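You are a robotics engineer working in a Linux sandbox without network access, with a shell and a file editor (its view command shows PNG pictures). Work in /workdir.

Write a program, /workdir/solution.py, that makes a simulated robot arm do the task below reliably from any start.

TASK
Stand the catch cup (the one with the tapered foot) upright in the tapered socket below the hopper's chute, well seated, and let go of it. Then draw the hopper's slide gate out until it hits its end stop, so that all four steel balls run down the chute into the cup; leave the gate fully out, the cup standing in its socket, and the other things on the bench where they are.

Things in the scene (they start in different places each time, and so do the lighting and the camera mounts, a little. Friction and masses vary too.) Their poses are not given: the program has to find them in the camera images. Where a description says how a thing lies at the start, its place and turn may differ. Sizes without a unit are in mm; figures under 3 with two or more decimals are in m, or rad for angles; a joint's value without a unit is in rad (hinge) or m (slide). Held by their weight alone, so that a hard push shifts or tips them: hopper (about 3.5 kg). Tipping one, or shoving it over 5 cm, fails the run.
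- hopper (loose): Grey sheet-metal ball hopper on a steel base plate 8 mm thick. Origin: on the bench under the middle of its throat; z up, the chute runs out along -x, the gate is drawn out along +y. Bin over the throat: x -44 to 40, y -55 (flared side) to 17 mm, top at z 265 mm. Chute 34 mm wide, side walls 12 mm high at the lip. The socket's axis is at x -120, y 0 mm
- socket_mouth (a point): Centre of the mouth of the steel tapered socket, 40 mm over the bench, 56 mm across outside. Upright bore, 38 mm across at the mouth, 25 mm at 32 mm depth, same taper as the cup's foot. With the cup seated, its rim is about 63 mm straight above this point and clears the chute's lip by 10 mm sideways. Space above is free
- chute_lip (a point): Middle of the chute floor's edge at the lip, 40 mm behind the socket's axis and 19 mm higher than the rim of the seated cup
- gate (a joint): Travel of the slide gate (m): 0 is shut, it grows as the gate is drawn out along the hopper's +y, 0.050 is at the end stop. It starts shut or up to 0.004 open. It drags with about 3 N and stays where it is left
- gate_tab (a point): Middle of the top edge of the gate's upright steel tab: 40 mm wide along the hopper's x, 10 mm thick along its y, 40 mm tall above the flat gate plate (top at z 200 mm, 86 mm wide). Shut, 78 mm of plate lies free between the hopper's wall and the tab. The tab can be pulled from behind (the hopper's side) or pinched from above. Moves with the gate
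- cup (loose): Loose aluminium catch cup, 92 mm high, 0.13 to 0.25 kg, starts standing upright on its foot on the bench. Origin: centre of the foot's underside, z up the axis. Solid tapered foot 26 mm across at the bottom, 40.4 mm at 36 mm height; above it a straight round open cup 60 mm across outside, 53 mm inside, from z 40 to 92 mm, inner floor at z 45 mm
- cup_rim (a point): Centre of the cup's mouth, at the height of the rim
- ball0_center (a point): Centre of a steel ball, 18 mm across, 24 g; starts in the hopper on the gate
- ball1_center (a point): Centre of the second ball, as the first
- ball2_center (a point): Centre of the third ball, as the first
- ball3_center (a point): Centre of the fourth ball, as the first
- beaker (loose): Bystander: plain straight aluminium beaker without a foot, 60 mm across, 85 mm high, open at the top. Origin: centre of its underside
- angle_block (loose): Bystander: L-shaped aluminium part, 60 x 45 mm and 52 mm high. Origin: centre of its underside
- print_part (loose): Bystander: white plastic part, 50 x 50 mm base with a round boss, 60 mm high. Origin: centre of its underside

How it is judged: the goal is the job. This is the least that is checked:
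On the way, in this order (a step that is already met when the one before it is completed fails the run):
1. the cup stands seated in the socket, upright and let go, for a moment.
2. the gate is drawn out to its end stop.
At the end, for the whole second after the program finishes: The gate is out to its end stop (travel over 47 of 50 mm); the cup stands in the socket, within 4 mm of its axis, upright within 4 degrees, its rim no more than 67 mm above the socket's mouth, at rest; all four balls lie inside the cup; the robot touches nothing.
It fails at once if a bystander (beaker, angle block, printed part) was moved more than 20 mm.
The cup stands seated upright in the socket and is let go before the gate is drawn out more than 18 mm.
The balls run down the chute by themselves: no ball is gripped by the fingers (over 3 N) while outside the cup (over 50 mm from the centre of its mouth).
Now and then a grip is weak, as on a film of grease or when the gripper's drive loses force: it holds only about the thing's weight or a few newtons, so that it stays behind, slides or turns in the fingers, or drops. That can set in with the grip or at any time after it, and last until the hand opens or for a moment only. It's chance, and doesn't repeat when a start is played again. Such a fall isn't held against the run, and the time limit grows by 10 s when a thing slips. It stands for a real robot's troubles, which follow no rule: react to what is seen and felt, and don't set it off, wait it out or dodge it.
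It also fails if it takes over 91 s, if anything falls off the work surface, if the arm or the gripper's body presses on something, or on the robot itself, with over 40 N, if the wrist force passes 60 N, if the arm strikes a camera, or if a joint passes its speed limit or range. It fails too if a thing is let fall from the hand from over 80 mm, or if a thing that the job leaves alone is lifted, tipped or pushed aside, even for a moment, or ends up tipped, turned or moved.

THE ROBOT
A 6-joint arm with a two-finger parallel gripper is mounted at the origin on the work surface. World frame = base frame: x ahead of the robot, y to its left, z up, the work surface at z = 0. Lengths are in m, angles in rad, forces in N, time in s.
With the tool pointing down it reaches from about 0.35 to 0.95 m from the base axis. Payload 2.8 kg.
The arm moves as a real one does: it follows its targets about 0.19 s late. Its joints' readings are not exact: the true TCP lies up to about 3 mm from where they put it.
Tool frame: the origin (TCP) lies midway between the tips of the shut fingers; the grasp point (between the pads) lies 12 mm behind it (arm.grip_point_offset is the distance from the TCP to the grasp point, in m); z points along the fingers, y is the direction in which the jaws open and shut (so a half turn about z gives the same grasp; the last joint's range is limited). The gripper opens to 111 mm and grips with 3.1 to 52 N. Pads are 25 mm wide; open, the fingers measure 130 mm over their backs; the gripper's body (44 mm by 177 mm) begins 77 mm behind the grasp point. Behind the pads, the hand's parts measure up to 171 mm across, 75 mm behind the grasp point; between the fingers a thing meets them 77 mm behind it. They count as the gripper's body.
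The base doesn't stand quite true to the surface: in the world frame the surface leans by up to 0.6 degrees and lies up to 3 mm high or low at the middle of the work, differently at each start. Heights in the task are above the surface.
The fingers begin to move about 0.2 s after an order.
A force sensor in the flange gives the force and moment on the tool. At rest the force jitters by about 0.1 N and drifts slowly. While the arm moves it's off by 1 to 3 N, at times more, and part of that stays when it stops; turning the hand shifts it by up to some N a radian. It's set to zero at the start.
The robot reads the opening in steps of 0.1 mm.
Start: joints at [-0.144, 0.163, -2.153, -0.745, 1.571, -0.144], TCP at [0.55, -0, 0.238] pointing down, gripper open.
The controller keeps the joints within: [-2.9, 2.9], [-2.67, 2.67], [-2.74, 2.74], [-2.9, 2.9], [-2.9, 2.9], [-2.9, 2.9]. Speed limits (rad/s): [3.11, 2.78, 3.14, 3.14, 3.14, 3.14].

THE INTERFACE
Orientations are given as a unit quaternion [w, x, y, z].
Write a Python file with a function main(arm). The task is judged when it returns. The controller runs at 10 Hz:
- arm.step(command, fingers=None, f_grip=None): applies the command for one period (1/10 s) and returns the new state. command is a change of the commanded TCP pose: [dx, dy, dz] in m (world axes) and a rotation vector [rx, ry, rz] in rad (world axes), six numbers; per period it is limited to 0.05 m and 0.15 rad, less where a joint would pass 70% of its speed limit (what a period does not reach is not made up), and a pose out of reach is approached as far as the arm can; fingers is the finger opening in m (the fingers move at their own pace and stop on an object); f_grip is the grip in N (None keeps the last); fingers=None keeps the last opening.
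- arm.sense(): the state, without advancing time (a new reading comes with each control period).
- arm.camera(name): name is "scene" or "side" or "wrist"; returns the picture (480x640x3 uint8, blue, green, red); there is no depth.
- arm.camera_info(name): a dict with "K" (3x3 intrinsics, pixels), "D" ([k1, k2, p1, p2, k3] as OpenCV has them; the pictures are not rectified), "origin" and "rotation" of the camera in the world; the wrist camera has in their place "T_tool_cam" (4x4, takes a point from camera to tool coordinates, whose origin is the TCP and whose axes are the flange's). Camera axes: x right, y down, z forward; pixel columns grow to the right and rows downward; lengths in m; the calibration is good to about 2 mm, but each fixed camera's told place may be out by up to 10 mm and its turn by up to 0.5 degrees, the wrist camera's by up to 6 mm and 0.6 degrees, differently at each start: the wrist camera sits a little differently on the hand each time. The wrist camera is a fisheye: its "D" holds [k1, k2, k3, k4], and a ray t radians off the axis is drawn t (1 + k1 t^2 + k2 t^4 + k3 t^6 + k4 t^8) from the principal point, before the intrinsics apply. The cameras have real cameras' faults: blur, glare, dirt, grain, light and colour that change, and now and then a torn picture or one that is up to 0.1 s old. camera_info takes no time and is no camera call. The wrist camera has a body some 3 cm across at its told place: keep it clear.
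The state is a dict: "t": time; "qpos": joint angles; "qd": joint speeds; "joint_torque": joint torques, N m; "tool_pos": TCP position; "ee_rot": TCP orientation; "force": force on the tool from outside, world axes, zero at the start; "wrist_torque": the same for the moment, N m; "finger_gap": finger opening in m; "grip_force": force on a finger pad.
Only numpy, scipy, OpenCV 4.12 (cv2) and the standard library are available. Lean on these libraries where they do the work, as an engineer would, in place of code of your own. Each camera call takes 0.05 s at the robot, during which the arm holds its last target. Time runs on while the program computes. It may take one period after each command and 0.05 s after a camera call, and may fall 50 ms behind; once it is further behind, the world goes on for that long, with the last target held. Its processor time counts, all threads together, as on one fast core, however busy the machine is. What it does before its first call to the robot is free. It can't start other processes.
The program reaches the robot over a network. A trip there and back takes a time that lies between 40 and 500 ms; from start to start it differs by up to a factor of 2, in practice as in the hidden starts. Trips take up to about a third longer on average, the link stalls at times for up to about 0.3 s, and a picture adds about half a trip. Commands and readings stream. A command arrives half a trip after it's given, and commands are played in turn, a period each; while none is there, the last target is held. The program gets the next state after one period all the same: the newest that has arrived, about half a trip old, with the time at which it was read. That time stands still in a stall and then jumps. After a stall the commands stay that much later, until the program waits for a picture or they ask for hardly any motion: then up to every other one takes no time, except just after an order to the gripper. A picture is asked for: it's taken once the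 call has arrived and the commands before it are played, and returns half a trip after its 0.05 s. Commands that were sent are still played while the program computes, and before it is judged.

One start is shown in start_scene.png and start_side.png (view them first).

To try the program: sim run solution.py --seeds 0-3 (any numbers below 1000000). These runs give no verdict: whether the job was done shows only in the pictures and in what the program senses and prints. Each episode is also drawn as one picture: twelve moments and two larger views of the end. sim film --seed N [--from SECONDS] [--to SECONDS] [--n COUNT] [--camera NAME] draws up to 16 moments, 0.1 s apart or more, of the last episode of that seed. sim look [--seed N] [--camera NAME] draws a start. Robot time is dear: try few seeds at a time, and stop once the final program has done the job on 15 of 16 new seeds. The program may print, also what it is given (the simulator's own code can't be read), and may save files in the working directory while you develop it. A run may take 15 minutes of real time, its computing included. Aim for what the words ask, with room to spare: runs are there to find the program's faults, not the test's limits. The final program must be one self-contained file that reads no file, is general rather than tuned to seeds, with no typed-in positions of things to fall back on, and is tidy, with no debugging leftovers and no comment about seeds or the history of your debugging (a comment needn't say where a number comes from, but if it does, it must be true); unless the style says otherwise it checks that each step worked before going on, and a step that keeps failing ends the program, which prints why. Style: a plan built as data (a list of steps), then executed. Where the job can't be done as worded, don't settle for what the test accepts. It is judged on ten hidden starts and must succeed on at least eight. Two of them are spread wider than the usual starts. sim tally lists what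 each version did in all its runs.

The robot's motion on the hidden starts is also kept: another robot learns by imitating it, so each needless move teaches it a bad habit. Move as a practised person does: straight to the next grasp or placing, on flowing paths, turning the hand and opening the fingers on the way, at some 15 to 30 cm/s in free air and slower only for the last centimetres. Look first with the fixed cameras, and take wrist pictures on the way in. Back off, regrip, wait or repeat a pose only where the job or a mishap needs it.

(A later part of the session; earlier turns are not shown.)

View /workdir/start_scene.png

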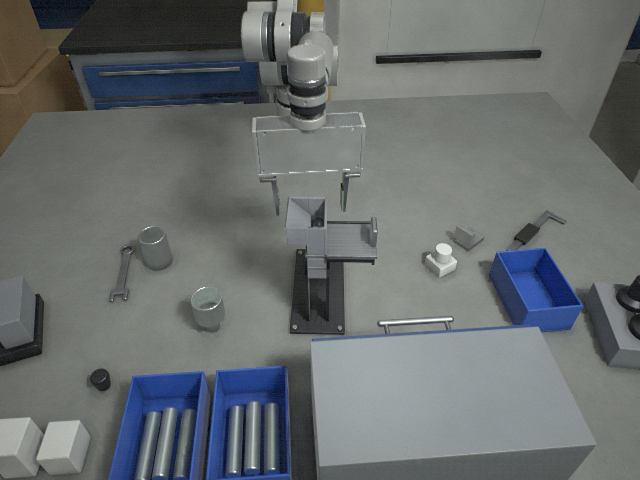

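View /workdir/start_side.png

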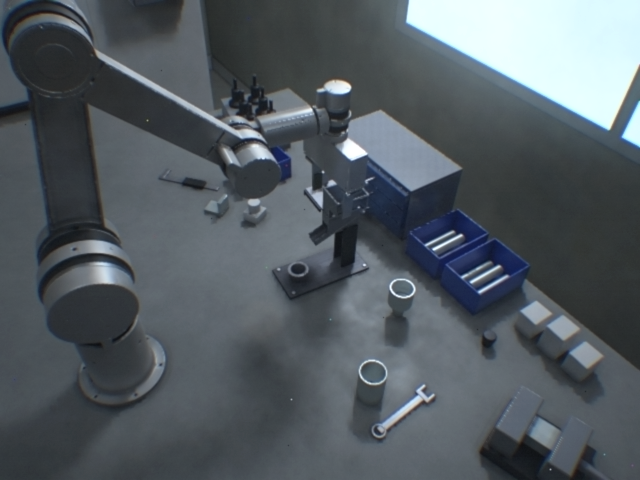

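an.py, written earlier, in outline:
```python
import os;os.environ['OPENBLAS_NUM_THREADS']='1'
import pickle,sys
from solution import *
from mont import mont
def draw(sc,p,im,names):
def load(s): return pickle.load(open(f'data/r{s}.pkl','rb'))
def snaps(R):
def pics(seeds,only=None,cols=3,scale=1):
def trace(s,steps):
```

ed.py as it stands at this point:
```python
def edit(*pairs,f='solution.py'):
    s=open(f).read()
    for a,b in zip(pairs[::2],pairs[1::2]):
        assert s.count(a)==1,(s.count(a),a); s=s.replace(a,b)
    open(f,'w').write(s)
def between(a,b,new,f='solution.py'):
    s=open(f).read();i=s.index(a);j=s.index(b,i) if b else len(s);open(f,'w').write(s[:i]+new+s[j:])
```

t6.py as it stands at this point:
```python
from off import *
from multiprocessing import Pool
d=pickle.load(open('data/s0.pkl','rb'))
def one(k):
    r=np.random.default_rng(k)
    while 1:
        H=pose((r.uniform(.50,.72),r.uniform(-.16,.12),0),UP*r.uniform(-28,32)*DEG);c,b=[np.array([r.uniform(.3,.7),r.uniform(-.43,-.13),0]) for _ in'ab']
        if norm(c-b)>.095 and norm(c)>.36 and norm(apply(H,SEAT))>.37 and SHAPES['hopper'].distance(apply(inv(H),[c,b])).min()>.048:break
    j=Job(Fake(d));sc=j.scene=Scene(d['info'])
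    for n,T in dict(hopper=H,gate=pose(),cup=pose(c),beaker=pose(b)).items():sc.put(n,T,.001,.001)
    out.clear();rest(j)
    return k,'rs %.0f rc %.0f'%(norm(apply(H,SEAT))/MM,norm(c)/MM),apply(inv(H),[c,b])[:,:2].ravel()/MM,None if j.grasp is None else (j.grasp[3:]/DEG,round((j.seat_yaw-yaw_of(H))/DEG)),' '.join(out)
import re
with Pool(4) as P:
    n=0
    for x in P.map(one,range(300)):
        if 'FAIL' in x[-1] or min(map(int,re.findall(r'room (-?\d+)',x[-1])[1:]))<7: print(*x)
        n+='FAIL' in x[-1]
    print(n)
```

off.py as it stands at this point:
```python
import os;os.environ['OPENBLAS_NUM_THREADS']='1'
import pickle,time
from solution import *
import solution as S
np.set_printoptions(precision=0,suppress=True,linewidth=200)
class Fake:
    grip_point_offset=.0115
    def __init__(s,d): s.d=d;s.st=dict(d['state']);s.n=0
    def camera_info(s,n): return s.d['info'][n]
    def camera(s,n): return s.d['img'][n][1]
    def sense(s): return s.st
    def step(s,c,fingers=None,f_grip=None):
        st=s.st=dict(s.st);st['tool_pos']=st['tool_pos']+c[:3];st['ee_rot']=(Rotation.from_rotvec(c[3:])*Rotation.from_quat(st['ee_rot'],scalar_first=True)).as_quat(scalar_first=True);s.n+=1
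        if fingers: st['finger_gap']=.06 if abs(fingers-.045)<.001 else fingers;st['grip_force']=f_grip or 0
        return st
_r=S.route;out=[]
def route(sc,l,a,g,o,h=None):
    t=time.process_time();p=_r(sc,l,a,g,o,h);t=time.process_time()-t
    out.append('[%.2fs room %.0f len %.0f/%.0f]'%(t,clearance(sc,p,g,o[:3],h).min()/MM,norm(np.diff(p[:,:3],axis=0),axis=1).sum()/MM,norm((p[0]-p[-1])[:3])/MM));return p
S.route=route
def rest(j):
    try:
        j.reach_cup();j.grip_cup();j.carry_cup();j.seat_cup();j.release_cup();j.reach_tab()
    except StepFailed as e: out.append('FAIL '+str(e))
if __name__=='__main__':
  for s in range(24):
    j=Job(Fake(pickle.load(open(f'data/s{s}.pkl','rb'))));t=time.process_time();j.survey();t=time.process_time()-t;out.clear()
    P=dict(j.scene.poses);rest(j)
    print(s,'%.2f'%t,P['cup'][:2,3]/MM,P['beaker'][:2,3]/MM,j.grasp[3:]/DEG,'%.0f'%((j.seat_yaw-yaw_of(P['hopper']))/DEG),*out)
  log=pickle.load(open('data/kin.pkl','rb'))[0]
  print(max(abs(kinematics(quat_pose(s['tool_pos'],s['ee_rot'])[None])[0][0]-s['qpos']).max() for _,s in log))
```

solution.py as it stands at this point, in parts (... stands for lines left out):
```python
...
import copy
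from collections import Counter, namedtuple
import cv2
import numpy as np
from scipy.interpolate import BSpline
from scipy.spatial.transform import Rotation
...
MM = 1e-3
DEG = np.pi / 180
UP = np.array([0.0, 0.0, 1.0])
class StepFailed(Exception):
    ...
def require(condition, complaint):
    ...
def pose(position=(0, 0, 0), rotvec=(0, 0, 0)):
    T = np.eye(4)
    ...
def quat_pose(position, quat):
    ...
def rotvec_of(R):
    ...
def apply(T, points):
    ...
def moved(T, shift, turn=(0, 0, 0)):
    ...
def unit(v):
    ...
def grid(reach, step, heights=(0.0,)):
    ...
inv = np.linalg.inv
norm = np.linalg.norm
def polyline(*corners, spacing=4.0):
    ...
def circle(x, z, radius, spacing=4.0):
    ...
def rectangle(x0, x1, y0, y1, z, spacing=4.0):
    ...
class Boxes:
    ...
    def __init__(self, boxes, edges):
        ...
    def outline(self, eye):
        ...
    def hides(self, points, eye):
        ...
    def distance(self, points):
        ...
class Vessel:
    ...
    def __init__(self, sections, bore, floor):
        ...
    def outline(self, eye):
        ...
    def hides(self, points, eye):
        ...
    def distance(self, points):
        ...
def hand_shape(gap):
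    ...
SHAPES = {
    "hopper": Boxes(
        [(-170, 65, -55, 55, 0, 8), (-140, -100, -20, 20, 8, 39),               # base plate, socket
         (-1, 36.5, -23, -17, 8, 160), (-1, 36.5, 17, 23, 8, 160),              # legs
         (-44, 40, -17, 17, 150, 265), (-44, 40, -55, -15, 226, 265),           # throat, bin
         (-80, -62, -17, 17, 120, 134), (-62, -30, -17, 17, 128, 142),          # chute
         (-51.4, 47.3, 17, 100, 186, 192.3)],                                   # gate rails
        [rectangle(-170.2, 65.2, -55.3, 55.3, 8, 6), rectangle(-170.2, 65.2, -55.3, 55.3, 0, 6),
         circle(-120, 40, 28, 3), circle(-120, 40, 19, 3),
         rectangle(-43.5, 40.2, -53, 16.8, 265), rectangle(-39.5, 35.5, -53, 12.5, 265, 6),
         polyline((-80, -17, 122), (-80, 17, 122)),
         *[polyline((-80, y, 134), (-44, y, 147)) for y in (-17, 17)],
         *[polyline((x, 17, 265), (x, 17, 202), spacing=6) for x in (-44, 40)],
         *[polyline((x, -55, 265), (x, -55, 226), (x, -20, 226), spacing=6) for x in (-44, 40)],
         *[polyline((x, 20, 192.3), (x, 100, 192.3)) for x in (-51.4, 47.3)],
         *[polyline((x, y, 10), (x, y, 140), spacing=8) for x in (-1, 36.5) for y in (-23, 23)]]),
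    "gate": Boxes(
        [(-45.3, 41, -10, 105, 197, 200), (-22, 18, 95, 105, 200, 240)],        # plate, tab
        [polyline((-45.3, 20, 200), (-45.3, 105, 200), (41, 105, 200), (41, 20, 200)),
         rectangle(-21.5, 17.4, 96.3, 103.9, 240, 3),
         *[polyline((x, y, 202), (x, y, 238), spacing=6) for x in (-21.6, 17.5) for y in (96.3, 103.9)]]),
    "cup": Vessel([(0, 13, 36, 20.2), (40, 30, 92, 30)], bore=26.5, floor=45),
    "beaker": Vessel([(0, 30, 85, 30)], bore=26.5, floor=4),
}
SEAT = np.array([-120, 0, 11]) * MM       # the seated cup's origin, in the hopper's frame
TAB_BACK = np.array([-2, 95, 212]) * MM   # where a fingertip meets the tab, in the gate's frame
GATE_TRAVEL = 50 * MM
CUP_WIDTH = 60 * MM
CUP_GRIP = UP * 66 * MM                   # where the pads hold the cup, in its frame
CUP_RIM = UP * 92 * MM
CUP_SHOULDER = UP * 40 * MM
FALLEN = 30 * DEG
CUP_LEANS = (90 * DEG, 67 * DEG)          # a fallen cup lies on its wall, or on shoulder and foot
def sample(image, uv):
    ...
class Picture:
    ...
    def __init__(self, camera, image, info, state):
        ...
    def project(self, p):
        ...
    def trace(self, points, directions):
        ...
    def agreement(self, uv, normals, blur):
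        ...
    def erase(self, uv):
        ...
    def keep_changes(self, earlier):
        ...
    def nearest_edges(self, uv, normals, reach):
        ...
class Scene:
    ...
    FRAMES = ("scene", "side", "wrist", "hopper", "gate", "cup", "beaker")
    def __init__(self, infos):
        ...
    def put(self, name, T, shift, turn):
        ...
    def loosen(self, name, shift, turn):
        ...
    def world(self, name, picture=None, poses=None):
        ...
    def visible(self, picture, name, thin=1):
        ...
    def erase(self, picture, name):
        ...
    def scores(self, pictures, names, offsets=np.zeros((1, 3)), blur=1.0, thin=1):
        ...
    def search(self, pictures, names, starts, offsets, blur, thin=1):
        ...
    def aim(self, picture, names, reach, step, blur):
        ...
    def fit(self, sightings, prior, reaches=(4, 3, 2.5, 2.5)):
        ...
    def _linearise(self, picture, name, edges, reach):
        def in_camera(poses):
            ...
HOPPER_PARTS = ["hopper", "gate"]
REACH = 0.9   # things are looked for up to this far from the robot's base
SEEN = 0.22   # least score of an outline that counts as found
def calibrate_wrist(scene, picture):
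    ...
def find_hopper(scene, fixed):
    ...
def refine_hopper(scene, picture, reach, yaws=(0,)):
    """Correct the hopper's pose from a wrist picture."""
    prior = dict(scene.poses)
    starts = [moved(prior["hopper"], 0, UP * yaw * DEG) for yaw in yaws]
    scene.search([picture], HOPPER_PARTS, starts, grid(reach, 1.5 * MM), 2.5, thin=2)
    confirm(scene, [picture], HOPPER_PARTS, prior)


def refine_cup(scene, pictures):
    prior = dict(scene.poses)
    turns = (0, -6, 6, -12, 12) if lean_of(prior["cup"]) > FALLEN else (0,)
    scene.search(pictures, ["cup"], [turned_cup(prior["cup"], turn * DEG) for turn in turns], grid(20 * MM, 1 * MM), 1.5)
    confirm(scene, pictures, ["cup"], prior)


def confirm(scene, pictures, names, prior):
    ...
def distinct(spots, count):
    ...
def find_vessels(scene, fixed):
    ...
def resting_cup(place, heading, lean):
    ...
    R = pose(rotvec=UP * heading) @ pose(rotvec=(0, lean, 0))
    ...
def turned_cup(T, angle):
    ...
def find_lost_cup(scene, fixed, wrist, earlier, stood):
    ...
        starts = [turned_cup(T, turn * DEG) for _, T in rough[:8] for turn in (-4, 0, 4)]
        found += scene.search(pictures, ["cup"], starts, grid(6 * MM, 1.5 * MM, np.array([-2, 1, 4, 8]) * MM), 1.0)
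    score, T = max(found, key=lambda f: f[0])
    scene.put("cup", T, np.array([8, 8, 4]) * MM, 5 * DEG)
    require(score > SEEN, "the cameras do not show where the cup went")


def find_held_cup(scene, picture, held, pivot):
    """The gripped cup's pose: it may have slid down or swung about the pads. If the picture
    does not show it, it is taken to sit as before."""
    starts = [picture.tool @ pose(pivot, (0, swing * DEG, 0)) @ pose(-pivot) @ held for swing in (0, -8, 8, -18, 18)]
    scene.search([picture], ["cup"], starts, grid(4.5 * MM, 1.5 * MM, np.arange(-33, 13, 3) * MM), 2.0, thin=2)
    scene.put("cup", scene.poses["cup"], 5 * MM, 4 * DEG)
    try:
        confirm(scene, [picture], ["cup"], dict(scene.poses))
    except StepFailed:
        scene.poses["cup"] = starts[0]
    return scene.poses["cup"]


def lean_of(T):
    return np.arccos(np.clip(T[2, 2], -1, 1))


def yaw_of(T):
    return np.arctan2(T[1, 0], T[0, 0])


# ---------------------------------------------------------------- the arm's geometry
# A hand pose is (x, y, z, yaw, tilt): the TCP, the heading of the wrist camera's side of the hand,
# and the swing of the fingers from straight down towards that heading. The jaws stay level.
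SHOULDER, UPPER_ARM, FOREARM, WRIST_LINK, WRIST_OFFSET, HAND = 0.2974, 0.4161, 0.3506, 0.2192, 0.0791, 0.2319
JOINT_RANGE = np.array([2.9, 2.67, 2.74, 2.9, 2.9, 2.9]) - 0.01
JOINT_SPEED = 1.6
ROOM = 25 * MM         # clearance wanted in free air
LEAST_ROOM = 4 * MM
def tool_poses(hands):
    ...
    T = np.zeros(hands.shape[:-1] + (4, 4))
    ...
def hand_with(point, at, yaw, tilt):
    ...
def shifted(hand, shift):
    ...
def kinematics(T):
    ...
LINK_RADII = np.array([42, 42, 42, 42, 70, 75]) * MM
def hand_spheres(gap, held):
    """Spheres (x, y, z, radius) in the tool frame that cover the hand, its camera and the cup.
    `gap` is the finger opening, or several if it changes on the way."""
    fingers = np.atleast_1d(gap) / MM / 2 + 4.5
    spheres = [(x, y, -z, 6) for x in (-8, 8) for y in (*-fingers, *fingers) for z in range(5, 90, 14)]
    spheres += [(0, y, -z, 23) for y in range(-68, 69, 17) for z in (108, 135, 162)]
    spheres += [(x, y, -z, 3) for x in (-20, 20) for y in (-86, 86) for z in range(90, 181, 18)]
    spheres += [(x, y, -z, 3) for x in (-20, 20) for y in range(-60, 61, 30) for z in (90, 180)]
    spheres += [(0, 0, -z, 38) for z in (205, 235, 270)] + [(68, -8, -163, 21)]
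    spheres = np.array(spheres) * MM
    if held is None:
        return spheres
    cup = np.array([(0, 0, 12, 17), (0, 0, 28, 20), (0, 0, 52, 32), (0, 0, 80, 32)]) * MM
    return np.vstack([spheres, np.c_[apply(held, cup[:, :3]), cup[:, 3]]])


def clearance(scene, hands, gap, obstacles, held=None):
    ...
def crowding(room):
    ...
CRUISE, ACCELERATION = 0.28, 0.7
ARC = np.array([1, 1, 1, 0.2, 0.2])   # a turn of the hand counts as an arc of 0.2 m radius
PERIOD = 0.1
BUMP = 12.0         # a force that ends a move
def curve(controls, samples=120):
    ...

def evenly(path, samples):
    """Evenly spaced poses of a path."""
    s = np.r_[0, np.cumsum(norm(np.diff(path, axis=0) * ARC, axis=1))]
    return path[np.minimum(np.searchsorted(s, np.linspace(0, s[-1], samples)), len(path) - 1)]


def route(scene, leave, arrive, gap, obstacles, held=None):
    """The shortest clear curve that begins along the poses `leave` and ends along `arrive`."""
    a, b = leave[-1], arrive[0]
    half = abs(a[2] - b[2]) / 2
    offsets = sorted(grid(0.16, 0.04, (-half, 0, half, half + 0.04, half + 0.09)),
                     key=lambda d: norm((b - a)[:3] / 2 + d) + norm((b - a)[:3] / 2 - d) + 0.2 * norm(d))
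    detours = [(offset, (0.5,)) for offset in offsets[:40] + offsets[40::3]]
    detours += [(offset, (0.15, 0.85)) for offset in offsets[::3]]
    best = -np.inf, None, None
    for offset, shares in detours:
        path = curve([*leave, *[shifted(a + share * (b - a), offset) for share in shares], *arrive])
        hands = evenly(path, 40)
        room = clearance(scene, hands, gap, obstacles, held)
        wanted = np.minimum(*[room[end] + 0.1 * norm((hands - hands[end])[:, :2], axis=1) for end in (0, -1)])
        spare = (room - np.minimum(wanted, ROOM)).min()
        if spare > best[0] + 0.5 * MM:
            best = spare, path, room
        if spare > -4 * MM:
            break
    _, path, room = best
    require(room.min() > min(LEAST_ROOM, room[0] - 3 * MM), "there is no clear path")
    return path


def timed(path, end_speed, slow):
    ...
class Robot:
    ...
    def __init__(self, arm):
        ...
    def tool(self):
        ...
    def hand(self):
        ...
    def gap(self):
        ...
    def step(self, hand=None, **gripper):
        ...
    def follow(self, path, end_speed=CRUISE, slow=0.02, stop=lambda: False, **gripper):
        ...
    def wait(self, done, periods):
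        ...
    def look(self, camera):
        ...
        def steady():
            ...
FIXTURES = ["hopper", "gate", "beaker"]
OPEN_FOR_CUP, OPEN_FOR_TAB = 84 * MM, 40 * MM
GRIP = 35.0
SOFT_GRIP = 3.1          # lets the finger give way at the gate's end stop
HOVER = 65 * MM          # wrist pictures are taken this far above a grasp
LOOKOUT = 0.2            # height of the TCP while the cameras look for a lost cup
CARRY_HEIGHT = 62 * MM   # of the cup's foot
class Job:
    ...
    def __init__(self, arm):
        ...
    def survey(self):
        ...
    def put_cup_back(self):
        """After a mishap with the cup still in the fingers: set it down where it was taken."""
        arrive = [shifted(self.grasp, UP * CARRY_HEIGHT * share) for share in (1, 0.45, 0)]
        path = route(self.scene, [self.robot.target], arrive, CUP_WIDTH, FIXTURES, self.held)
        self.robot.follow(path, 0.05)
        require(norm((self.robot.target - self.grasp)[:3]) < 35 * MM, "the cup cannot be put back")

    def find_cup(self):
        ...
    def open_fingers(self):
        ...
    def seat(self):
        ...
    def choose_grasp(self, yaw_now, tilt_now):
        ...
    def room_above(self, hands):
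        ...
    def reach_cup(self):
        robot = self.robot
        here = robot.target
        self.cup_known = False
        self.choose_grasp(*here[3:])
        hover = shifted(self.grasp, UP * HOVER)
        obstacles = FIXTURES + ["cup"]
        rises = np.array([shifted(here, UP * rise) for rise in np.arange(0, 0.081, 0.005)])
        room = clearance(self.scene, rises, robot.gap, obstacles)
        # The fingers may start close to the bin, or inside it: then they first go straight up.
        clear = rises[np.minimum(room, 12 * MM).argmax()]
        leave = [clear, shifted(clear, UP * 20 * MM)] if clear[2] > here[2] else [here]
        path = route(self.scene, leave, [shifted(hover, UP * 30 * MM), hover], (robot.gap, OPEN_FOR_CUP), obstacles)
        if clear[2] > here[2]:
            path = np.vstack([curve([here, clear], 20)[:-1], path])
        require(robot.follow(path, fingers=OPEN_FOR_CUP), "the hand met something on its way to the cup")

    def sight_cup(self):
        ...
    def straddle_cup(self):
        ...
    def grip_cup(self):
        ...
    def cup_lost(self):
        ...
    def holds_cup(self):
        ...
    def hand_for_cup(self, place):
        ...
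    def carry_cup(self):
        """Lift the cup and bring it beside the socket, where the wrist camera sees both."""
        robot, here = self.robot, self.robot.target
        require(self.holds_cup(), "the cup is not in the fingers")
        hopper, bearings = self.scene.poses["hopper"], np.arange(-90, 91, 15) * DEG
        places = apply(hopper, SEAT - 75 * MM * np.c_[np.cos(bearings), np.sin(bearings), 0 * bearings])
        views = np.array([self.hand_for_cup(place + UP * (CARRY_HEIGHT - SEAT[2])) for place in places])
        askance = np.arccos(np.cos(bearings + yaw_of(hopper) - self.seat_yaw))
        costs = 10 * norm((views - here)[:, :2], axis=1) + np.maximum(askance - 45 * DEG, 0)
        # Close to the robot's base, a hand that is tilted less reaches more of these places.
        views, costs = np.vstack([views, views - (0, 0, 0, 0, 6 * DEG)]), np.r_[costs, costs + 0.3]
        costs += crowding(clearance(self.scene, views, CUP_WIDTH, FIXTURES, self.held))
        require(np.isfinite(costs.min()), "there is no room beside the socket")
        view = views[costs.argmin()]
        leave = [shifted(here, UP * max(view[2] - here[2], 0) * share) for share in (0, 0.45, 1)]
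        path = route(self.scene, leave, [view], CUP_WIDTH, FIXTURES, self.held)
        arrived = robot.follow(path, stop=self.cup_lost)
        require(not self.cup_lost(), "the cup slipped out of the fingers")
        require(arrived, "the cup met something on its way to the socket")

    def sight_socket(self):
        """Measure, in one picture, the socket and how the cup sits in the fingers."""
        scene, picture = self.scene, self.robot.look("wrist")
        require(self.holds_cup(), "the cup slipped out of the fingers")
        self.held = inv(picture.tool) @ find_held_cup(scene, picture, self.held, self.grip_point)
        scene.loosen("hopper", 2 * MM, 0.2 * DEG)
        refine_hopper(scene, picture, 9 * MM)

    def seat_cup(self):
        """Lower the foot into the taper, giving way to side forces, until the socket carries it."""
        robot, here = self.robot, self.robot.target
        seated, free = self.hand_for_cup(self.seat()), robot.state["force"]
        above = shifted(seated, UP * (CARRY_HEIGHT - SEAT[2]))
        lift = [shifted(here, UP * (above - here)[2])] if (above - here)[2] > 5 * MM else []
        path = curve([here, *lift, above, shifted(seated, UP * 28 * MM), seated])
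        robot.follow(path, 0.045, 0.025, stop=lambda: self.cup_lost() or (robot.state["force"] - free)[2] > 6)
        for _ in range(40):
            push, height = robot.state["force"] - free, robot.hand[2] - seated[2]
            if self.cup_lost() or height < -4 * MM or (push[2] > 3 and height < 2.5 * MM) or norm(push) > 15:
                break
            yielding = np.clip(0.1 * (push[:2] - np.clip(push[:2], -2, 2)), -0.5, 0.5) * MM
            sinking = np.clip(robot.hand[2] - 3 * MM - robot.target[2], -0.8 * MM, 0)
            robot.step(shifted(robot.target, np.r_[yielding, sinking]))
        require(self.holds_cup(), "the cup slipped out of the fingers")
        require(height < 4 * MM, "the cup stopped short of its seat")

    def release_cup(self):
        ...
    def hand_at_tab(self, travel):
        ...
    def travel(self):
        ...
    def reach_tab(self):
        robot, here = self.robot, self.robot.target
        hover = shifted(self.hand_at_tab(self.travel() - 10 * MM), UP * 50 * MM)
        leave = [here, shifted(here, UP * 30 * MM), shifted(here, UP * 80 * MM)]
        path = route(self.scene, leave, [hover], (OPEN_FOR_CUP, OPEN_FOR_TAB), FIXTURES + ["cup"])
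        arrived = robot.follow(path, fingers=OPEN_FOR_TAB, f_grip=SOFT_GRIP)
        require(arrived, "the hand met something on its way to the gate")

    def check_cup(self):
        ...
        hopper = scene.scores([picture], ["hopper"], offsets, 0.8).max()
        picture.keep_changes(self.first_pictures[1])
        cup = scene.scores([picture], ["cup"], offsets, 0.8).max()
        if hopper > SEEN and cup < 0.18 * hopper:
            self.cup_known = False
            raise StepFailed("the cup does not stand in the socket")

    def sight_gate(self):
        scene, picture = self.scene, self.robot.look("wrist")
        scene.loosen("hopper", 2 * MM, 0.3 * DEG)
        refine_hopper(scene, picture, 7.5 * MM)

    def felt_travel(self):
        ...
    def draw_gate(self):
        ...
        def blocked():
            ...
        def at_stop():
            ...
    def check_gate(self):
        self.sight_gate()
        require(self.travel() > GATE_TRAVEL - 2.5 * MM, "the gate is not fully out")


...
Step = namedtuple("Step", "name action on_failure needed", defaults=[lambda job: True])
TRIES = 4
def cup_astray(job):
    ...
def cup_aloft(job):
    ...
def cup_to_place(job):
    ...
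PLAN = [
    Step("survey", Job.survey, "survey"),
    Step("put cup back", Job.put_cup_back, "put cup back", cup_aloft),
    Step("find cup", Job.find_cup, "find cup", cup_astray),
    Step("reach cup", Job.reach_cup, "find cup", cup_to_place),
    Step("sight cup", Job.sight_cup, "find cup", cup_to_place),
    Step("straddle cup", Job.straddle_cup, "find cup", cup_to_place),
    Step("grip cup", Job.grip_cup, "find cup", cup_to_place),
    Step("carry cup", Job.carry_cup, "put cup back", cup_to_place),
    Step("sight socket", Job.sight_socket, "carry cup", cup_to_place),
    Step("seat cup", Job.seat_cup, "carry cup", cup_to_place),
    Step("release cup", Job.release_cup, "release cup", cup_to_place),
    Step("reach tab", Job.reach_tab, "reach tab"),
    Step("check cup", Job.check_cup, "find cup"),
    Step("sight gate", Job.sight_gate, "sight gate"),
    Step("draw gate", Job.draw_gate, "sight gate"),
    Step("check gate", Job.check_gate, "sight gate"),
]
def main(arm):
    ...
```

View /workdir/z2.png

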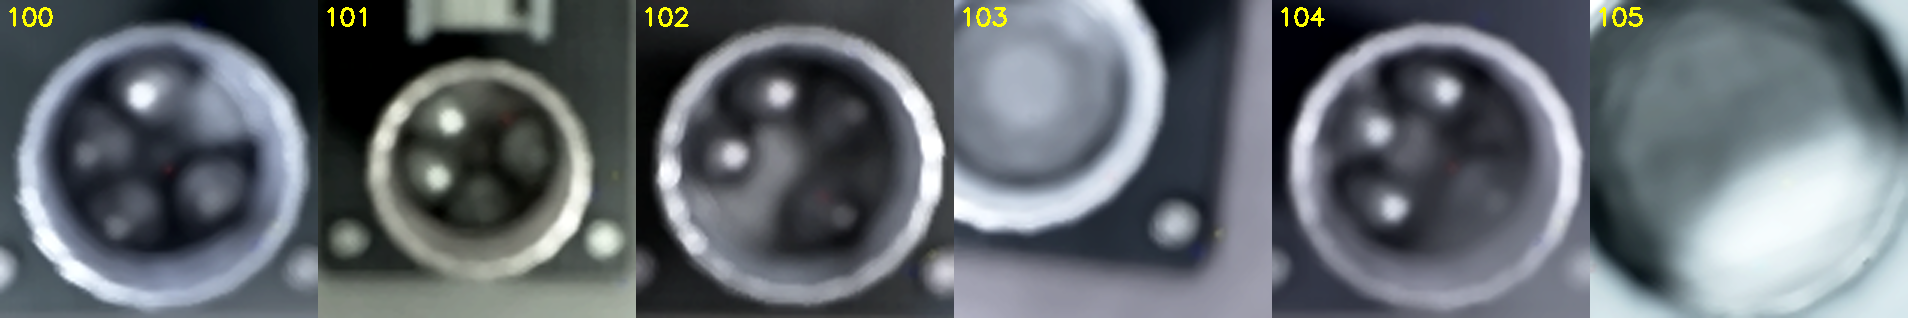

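```bash
cd /workdir; python3 - <<'E'
from an import *
import io,contextlib
b=io.StringIO()
with contextlib.redirect_stdout(b): trace(105,['seat_cup','carry_cup'])
print('\n'.join(l for l in b.getvalue().split('\n') if l and 8.7<float(l.split()[1])<10.6))
for s in (6,18,2,7,100,101,102,103,104,105):
    R=load(s);sn={}
    for i,p,h,c in R['snaps']:
        k=R['pics'][i][0]
        if s!=105 or k not in sn: sn[k]=(p,h)
    p,h=sn['sight_socket'];L=[l[3] for l in R['log'] if l[0] in('seat_cup','release_cup')];f0=L[0]['force'][2]
    seat=apply(p['hopper'],SEAT);hit=[x for x in L if x['force'][2]-f0>5][:1] or L[-1:];T=quat_pose(hit[0]['tool_pos'],hit[0]['ee_rot'])
    print(s,'visual err',(apply(T,h[:3,3])-seat)/MM,'kinematic err',(apply(T,(0,0,-.0115))-CUP_GRIP-seat)/MM)
pics([105,100,102,104,101],['sight_socket'],3)
E
```

View /workdir/z.png

```text
seat_cup 8.72 [-114.2   -0.7   79.8] [-116.4   -2.1   96.9] [-2.4 -0.4 -2.3] 60.3 35.0
seat_cup 8.82 [-114.2   -0.7   75.6] [-115.3   -1.2   89.9] [-0.8  0.4 -1.1] 60.3 35.0
seat_cup 8.93 [-114.1   -0.7   71.3] [-115.1   -1.2   83.2] [-0.9  0.6 -1.7] 60.3 35.0
seat_cup 9.03 [-114.1   -0.7   67. ] [-114.5   -1.2   79.7] [-1.2  0.2 -2.7] 60.3 35.0
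seat_cup 9.12 [-114.1   -0.7   62.7] [-113.9   -1.1   76.4] [-1.5 -0.2 -1.6] 60.3 35.0
seat_cup 9.23 [-114.1   -0.7   59.9] [-113.6   -1.    72.2] [-1.9 -0.6 -2.3] 60.3 35.0
seat_cup 9.32 [-114.1   -0.7   59.9] [-113.6   -1.2   68.6] [-1.7 -1.3 -0.3] 60.3 35.0
seat_cup 9.43 [-114.1   -0.7   59.9] [-113.5   -1.8   64.3] [-4.4 -4.4 14.5] 60.4 35.0
carry_cup 9.53 [-114.1   -0.7   63.1] [-112.5   -1.9   64. ] [-16.1  -3.3  31.9] 60.4 35.0
6 visual err [0.  0.7 0.5] kinematic err [-2.1 -0.  -1.7]
18 visual err [ 0.4 -0.3 -1.3] kinematic err [ 1.4 -0.2  1.5]
2 visual err [ 0.8 -1.4 -1.9] kinematic err [ 0.2 -1.3  2.5]
7 visual err [ 0.9 -0.4 -1.8] kinematic err [ 1.9 -1.1 -0.7]
100 visual err [ 1.   0.4 -2.2] kinematic err [ 3.4 -0.3  2.1]
101 visual err [-0.1  0.4 -0.7] kinematic err [-0.6 -0.4 -0.9]
102 visual err [ 1.2  0.9 -5.7] kinematic err [ 2.   1.7 -0.5]
103 visual err [ 1.   0.5 -2.4] kinematic err [-0.7  0.   1.2]
104 visual err [ 0.2 -0.6 -0.9] kinematic err [ 0.4 -0.7 -0.8]
105 visual err [ 0.8 -1.2  4.3] kinematic err [ 3.5 -1.1 -1.8]
```

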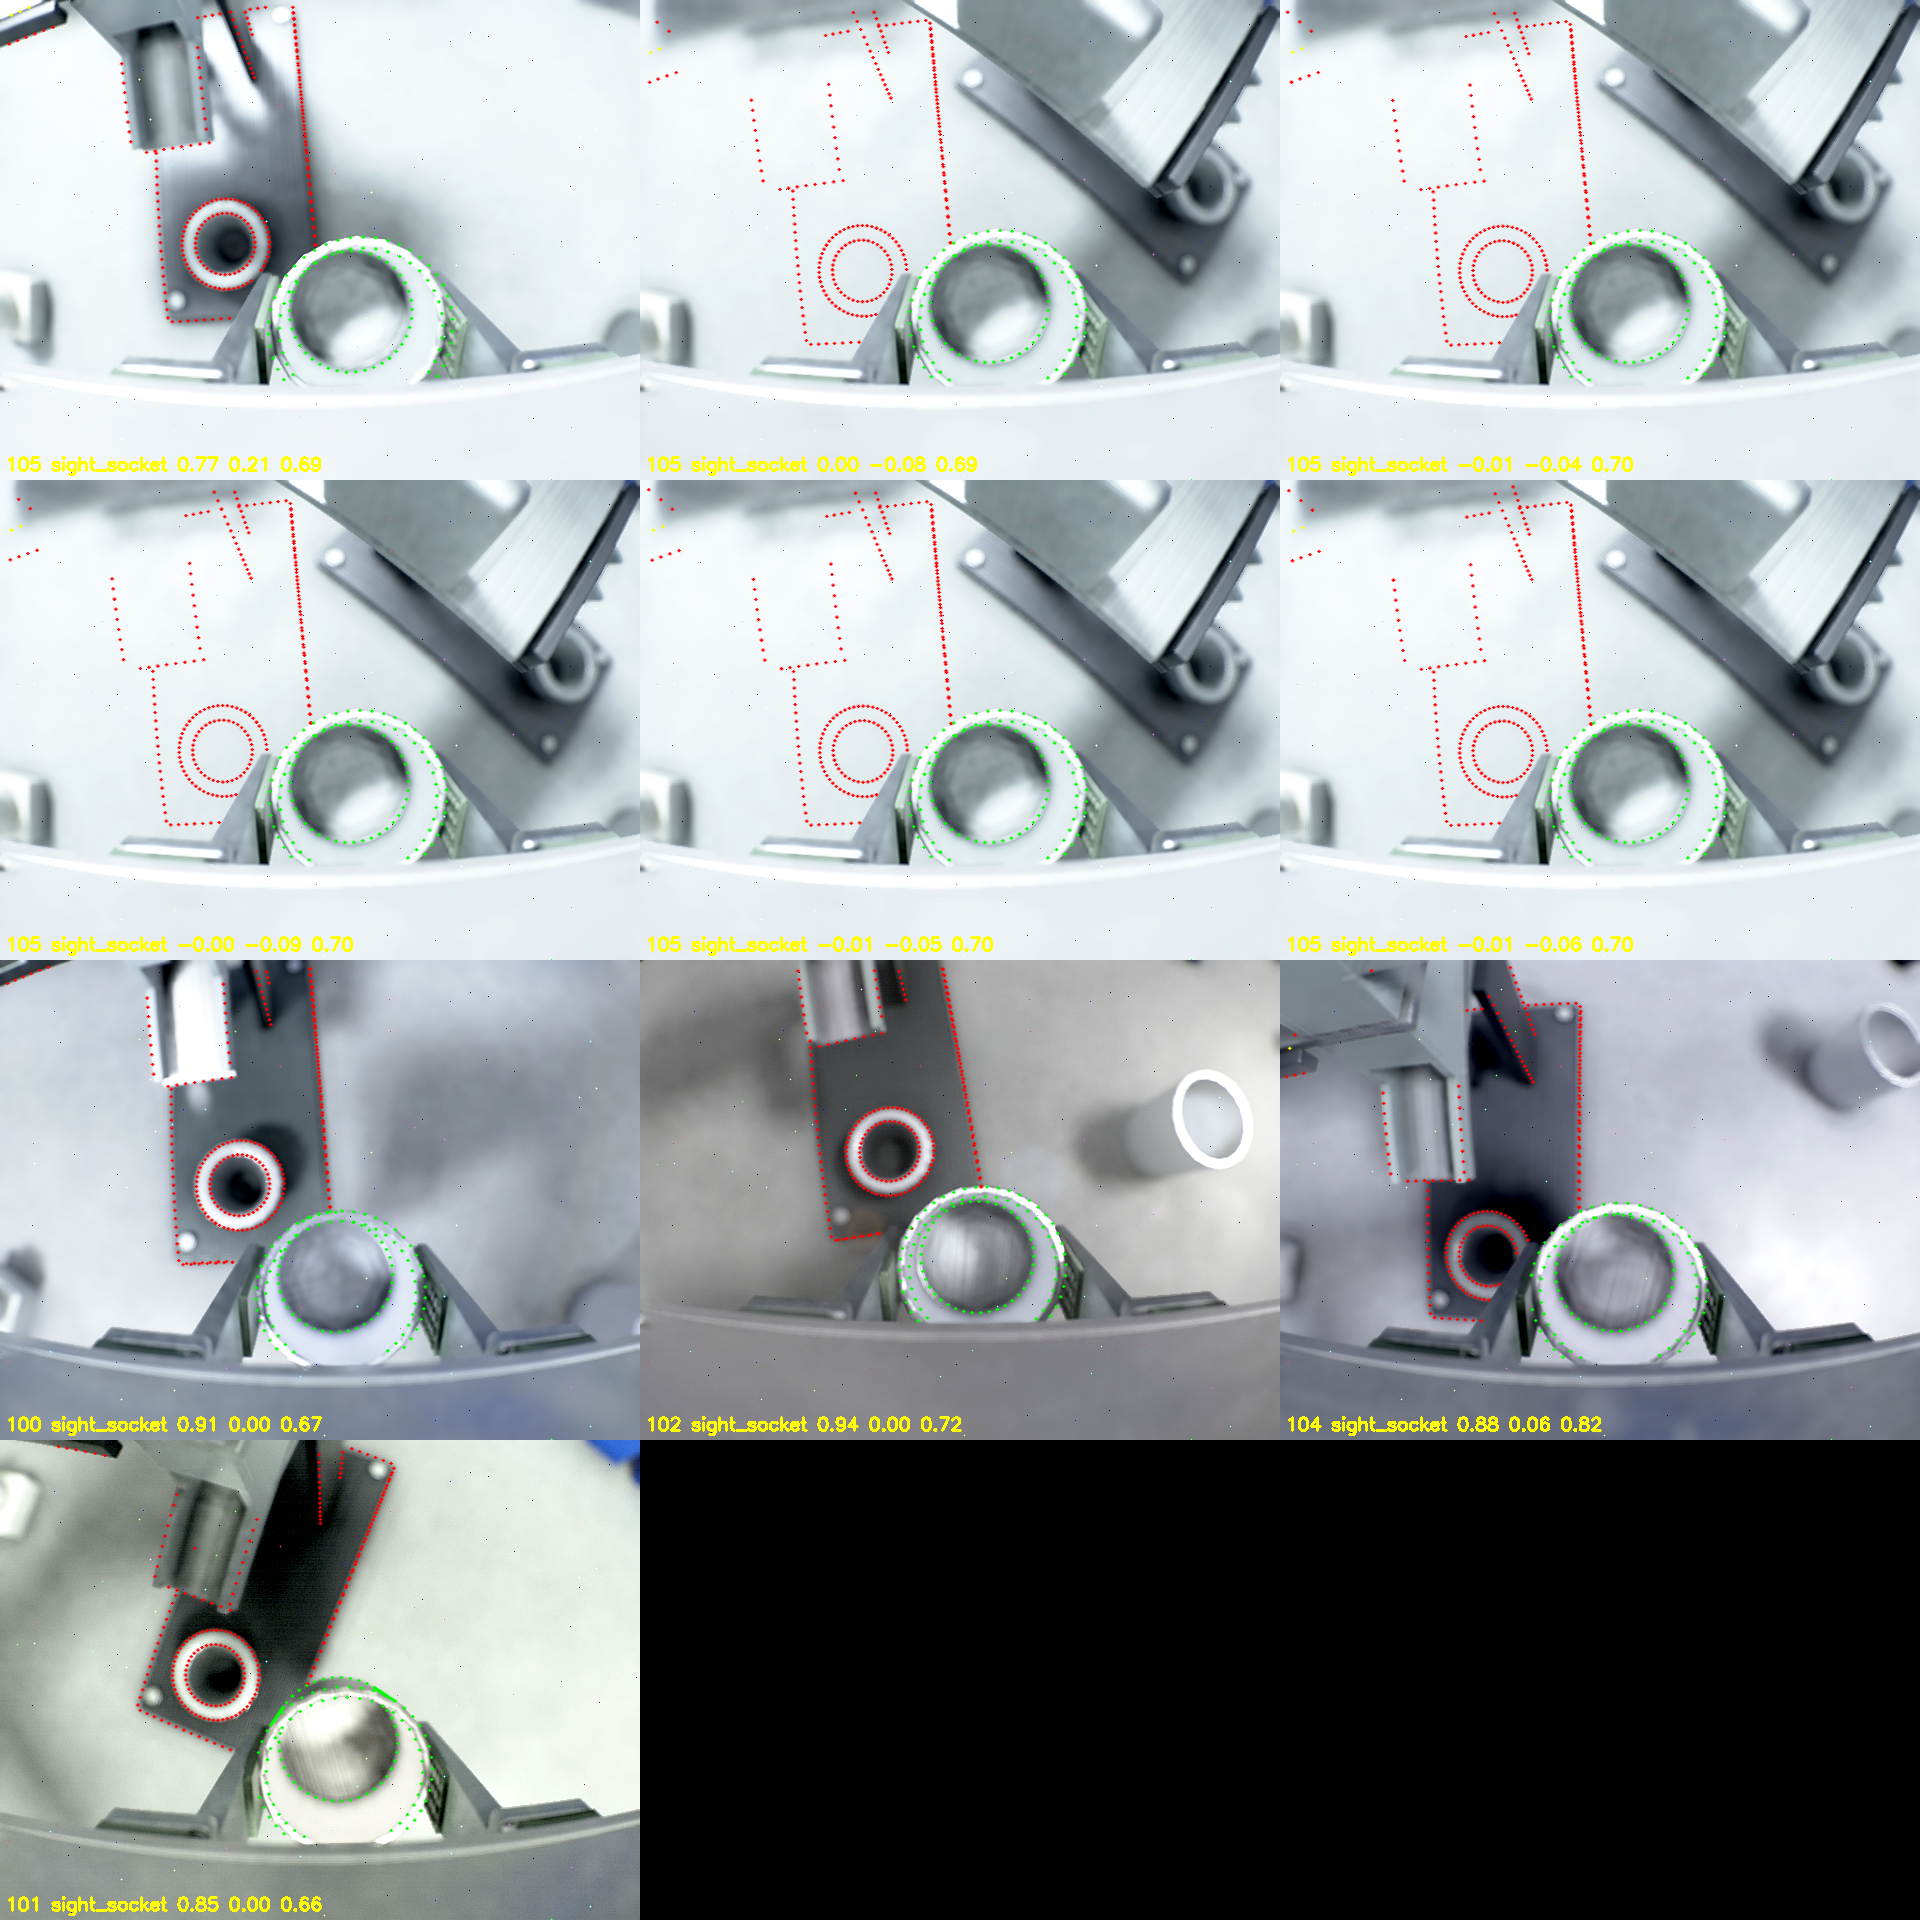

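```bash
cd /workdir; python3 - <<'E'
from ed import *
edit('''and the cup.
    `gap` is the finger opening, or several if it changes on the way."""
    fingers = np.atleast_1d(gap) / MM / 2 + 4.5
    spheres = [(x, y, -z, 6) for x in (-8, 8) for y in (*-fingers, *fingers)''','''and the cup."""
    finger = gap / MM / 2 + 4.5
    spheres = [(x, y, -z, 6) for x in (-8, 8) for y in (-finger, finger)''',
'''def route(scene, leave, arrive, gap, obstacles, held=None):
    """The shortest clear curve that begins along the poses `leave` and ends along `arrive`."""''','''def route(scene, leave, arrive, gaps, obstacles, held=None):
    """The shortest clear curve that begins along the poses `leave` and ends along `arrive`.
    `gaps` holds the finger opening, and a second one if it changes on the way."""''',
'''        room = clearance(scene, hands, gap, obstacles, held)
        wanted = np.minimum(*[room[end] + 0.1 * norm((hands - hands[end])[:, :2], axis=1) for end in (0, -1)])
''','''        room = clearance(scene, hands, gaps[0], obstacles, held)
        for gap in gaps[1:]:
            room[20:] = np.minimum(room[20:], clearance(scene, hands[20:], gap, obstacles, held))
        wanted = np.minimum(*[max(room[end], 8 * MM) + 0.12 * norm((hands - hands[end])[:, :2], axis=1)
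                              for end in (0, -1)])
''',"arrive, CUP_WIDTH, FIX","arrive, [CUP_WIDTH], FIX","[view], CUP_WIDTH,","[view], [CUP_WIDTH],","(robot.gap, OPEN_FOR_CUP)","[robot.gap, OPEN_FOR_CUP]","(OPEN_FOR_CUP, OPEN_FOR_TAB),","[OPEN_FOR_CUP, OPEN_FOR_TAB],",
"shifted(seated, UP * 28 * MM), seated])","shifted(seated, UP * 28 * MM), shifted(seated, UP * 1 * MM)])",
"if self.cup_lost() or height < -4 * MM or (push[2] > 3 and height < 2.5 * MM) or norm(push) > 15:","if self.cup_lost() or height < -7 * MM or push[2] > (3 if height < 2.5 * MM else 8) or norm(push) > 18:",
'''        require(height < 4 * MM, "the cup stopped short of its seat")''','''        # A foot that is halfway in finds its seat once let go, and may be wedged too tightly to lift.
        require(height < 15 * MM, "the cup's foot did not enter the socket")''')
between("def find_held_cup","def lean_of",'''def find_held_cup(scene, picture, held, pivot):
    """The gripped cup's pose: it may have slid down or swung about the pads. If the picture
    does not show it, it is taken to sit as before."""
    starts = [picture.tool @ pose(pivot, (0, swing * DEG, 0)) @ pose(-pivot) @ held for swing in (0, -8, 8, -18, 18)]
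    scene.search([picture], ["cup"], starts, grid(4.5 * MM, 1.5 * MM, np.arange(-33, 10, 3) * MM), 2.0, thin=2)
    scene.put("cup", scene.poses["cup"], 5 * MM, 4 * DEG)
    try:
        confirm(scene, [picture], ["cup"], dict(scene.poses))
    except StepFailed:
        scene.poses["cup"] = starts[0]
    # One picture tells distance poorly, so a small slide along the line of sight is mostly noise.
    seen = scene.poses["cup"]
    slide, sight = (seen - starts[0])[2, 3], apply(seen, CUP_GRIP) - scene.world("wrist", picture)[:3, 3]
    if slide > -8 * MM:
        scene.poses["cup"] = moved(seen, -0.65 * slide * sight / sight[2])
    return scene.poses["cup"]


''')
edit("def refine_cup(",'''def track_hopper(scene, picture):
    """Measure the hopper again from close by; search more widely if it has been nudged."""
    scene.loosen("hopper", 2 * MM, 0.25 * DEG)
    try:
        refine_hopper(scene, picture, 9 * MM)
    except StepFailed:
        was = scene.poses["hopper"]
        starts = [moved(was, 0, UP * yaw * DEG) for yaw in range(-20, 21, 2)]
        if scene.search([picture], HOPPER_PARTS, starts, grid(45 * MM, 1.5 * MM), 2.5, thin=2)[0][0] < 1.5 * SEEN:
            scene.poses["hopper"] = was
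            raise
        scene.loosen("hopper", np.array([10, 10, 0]) * MM, UP * 3 * DEG)
        refine_hopper(scene, picture, 3 * MM)


def refine_cup(''','''        scene.loosen("hopper", 2 * MM, 0.2 * DEG)
        refine_hopper(scene, picture, 9 * MM)
''',"        track_hopper(scene, picture)\n",'''        scene, picture = self.scene, self.robot.look("wrist")
        scene.loosen("hopper", 2 * MM, 0.3 * DEG)
        refine_hopper(scene, picture, 7.5 * MM)
''','''        track_hopper(self.scene, self.robot.look("wrist"))\n''')
edit("clearance(sc,p,g,o[:3],h)","clearance(sc,p,g[-1],o[:3],h)[12:]",f='off.py');edit("[g],.04,","[g],[.04],",f='devtail.py')
E
python3 t6.py | tail -12; python3 off.py | cut -c1-170 | head -24; python3 - <<'E'
from an import *
trace(101,['seat_cup'])
for st,sc,p,im in snaps(load(103)):
    if st=='sight_gate': track_hopper(sc,p);print(sc.poses['hopper'][:3,3]/MM,yaw_of(sc.poses['hopper'])/DEG,sc.scores([p],HOPPER_PARTS)[0]);break
E
```

```text
126 rs 421 rc 796 [ 376. -376.  -29. -329.] (array([-10.,  16.]), -26) [0.00s room 25 len 462/447] FAIL there is no clear path
142 rs 416 rc 713 [ 163. -102.  112. -257.] (array([130.,  24.]), 39) [0.04s room 25 len 291/263] [0.02s room 25 len 285/278] [0.05s room 5 len 300/255]
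1
0 0.66 [ 466. -344.] [ 574. -300.] [ 0. 10.] 14 [0.04s room 25 len 431/388] [0.00s room 20 len 262/262] [0.05s room 18 len 310/258]
1 0.66 [ 645. -210.] [ 423. -332.] [10. 16.] -11 [0.08s room 16 len 356/274] [0.00s room 25 len 203/203] [0.05s room 21 len 300/257]
2 0.67 [ 611. -200.] [ 497. -313.] [50. 24.] 1 [0.15s room 18 len 403/258] [0.02s room 20 len 170/161] [0.06s room 20 len 307/256]
3 0.65 [ 491. -222.] [ 647. -288.] [10. 10.] 23 [0.04s room 24 len 329/280] [0.00s room 22 len 173/173] [0.05s room 15 len 304/257]
4 0.66 [ 518. -246.] [ 663. -271.] [-10.  16.] 1 [0.01s room 21 len 317/293] [0.00s room 25 len 175/175] [0.06s room 25 len 308/257]
5 0.67 [ 566. -248.] [ 428. -306.] [10. 10.] 23 [0.03s room 24 len 344/296] [0.02s room 18 len 283/279] [0.06s room 16 len 310/258]
6 0.67 [ 491. -215.] [ 386. -198.] [ 0. 16.] 1 [0.00s room 25 len 258/250] [0.00s room 25 len 136/136] [0.06s room 24 len 306/257]
7 0.66 [ 464. -189.] [ 565. -276.] [ 0. 16.] 6 [0.00s room 25 len 244/236] [0.00s room 25 len 115/115] [0.06s room 22 len 307/257]
8 0.65 [ 647. -172.] [ 418. -264.] [10. 10.] 15 [0.02s room 24 len 295/252] [0.01s room 21 len 233/233] [0.05s room 18 len 303/258]
9 0.67 [ 529. -400.] [ 646. -260.] [10. 16.] -5 [0.00s room 25 len 424/416] [0.00s room 25 len 309/309] [0.04s room 24 len 302/258]
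10 0.64 [ 614. -304.] [ 438. -290.] [-10.  16.] -1 [0.04s room 18 len 389/346] [0.01s room 21 len 296/294] [0.05s room 24 len 308/257]
11 0.66 [ 550. -324.] [ 442. -314.] [10. 16.] -7 [0.01s room 25 len 354/345] [0.00s room 25 len 274/274] [0.05s room 22 len 301/257]
12 0.62 [ 429. -380.] [ 620. -260.] [ 0. 16.] 8 [0.00s room 25 len 423/415] [0.01s room 21 len 419/415] [0.06s room 21 len 307/257]
13 0.65 [ 660. -250.] [ 438. -281.] [ 0. 16.] 5 [0.09s room 23 len 402/313] [0.02s room 23 len 248/243] [0.06s room 23 len 307/257]
14 0.66 [ 380. -320.] [ 640. -259.] [10. 16.] -8 [0.00s room 25 len 387/379] [0.00s room 25 len 200/200] [0.05s room 21 len 301/258]
15 0.66 [ 412. -184.] [ 610. -254.] [10. 10.] 23 [0.00s room 23 len 267/259] [0.00s room 22 len 175/175] [0.05s room 16 len 308/257]
16 0.64 [ 495. -227.] [ 464. -328.] [-10.  16.] -9 [0.01s room 25 len 269/260] [0.00s room 25 len 64/64] [0.06s room 22 len 307/258]
17 0.66 [ 519. -176.] [ 433. -362.] [ 0. 16.] 1 [0.00s room 25 len 223/216] [0.00s room 24 len 107/107] [0.06s room 24 len 306/257]
18 0.66 [ 378. -188.] [ 609. -254.] [20.  5.] 32 [0.02s room 14 len 336/300] [0.01s room 19 len 93/91] [0.06s room 13 len 310/258]
19 0.64 [ 628. -340.] [ 470. -294.] [10. 16.] -1 [0.26s room 25 len 442/368] [0.07s room 24 len 307/254] [0.05s room 21 len 299/257]
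20 0.64 [ 622. -342.] [ 402. -304.] [ 0. 16.] -5 [0.10s room 25 len 415/369] [0.00s room 25 len 239/239] [0.05s room 23 len 305/258]
21 0.66 [ 314. -316.] [ 631. -319.] [10. 10.] 21 [0.01s room 25 len 418/410] [0.01s room 21 len 372/371] [0.06s room 17 len 309/258]
22 0.74 [ 649. -257.] [ 459. -302.] [10. 16.] 0 [0.09s room 21 len 344/299] [0.00s room 23 len 237/237] [0.06s room 24 len 302/256]
23 0.67 [ 452. -192.] [ 615. -306.] [-10.  16.] 0 [0.01s room 25 len 252/244] [0.00s room 25 len 174/174] [0.06s room 25 len 309/258]
seat_cup 8.74 [-117.3  -74.2  118.5] [-116.7  -78.1  119.6] [-1.8 -0.8 -1.8] 58.5 35.0
seat_cup 8.84 [-117.4  -64.9  118.2] [-116.7  -78.   119.7] [-1.7 -0.6 -1.7] 58.5 35.0
seat_cup 8.84 [-117.6  -49.2  117.3] [-116.7  -78.   119.7] [-1.7 -0.6 -1.7] 58.5 35.0
seat_cup 8.84 [-117.8  -30.1  115.6] [-116.7  -78.   119.7] [-1.7 -0.6 -1.7] 58.5 35.0
seat_cup 9.12 [-118.   -14.1  113. ] [-116.1  -69.2  121.2] [-0.9  0.6 -1.6] 58.5 35.0
seat_cup 9.22 [-118.1   -3.   108.8] [-116.3  -66.1  120.4] [-2.1  0.3 -2.2] 58.5 35.0
seat_cup 9.32 [-118.2   -0.3  102.9] [-116.5  -63.1  119.8] [-1.8 -0.7 -3. ] 58.5 35.0
seat_cup 9.43 [-118.2   -0.3   94.8] [-116.5  -51.4  119.1] [-2.1 -1.  -3.3] 58.5 35.0
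seat_cup 9.53 [-118.2   -0.3   89.5] [-116.7  -35.2  117.2] [-2.9 -0.7 -1.8] 58.5 35.0
seat_cup 9.62 [-118.3   -0.3   85.2] [-116.8  -20.8  114.8] [-2.3 -1.2 -1.4] 58.5 35.0
seat_cup 9.73 [-118.3   -0.3   81. ] [-117.    -8.2  110.8] [-1.4  0.7 -1.6] 58.5 35.0
seat_cup 9.84 [-118.3   -0.2   76.7] [-117.    -2.3  105. ] [-2.4 -0.4  0.3] 58.5 35.0
seat_cup 9.93 [-118.3   -0.2   72.5] [-117.4   -0.5   98.4] [-0.8 -0.5 -1.1] 58.5 35.0
seat_cup 10.03 [-118.4   -0.2   68.2] [-118.1    0.3   91.6] [-1.3 -0.2 -2.4] 58.5 35.0
seat_cup 10.12 [-118.4   -0.2   65.4] [-118.4    0.5   87.1] [-2.2 -0.3 -2.2] 58.5 35.0
seat_cup 10.23 [-118.4   -0.2   65.4] [-118.8    0.6   82.7] [-0.8 -0.2 -2.1] 58.5 35.0
seat_cup 10.34 [-118.4   -0.2   65.4] [-119.4    0.8   78.1] [-1.4 -1.3 -1.3] 58.5 35.0
seat_cup 10.44 [-118.4   -0.2   65.4] [-120.     0.4   73.9] [-0.6 -5.3  0.7] 58.5 35.0
seat_cup 10.54 [-118.4   -0.5   65.4] [-119.5    0.2   69.6] [-0.2 -4.5 -0.1] 58.5 35.0
seat_cup 10.63 [-118.5   -0.7   65.4] [-119.3    0.1   66.6] [ 0.1 -4.4 -1.4] 58.5 35.0
seat_cup 10.71 [-118.5   -0.9   64.6] [-119.2    0.1   65.6] [-0.7 -4.  -1.7] 58.5 35.0
seat_cup 10.83 [-118.5   -1.1   63.8] [-118.9    0.1   65.7] [-2.  -2.6 -2.5] 58.5 35.0
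seat_cup 10.92 [-118.5   -1.1   63. ] [-118.6    0.2   65.9] [-4.2 -1.7 -2.3] 58.5 35.0
seat_cup 11.03 [-118.6   -1.1   62.9] [-118.3    0.2   65.9] [-6.6 -1.7 -0.3] 58.5 35.0
seat_cup 11.14 [-118.9   -1.1   62.8] [-118.4    0.2   64.8] [-8.4 -2.3  3.9] 58.5 35.0
[645.    5.5  -3.1] 11.656631628163108 0.6900595746721541
```

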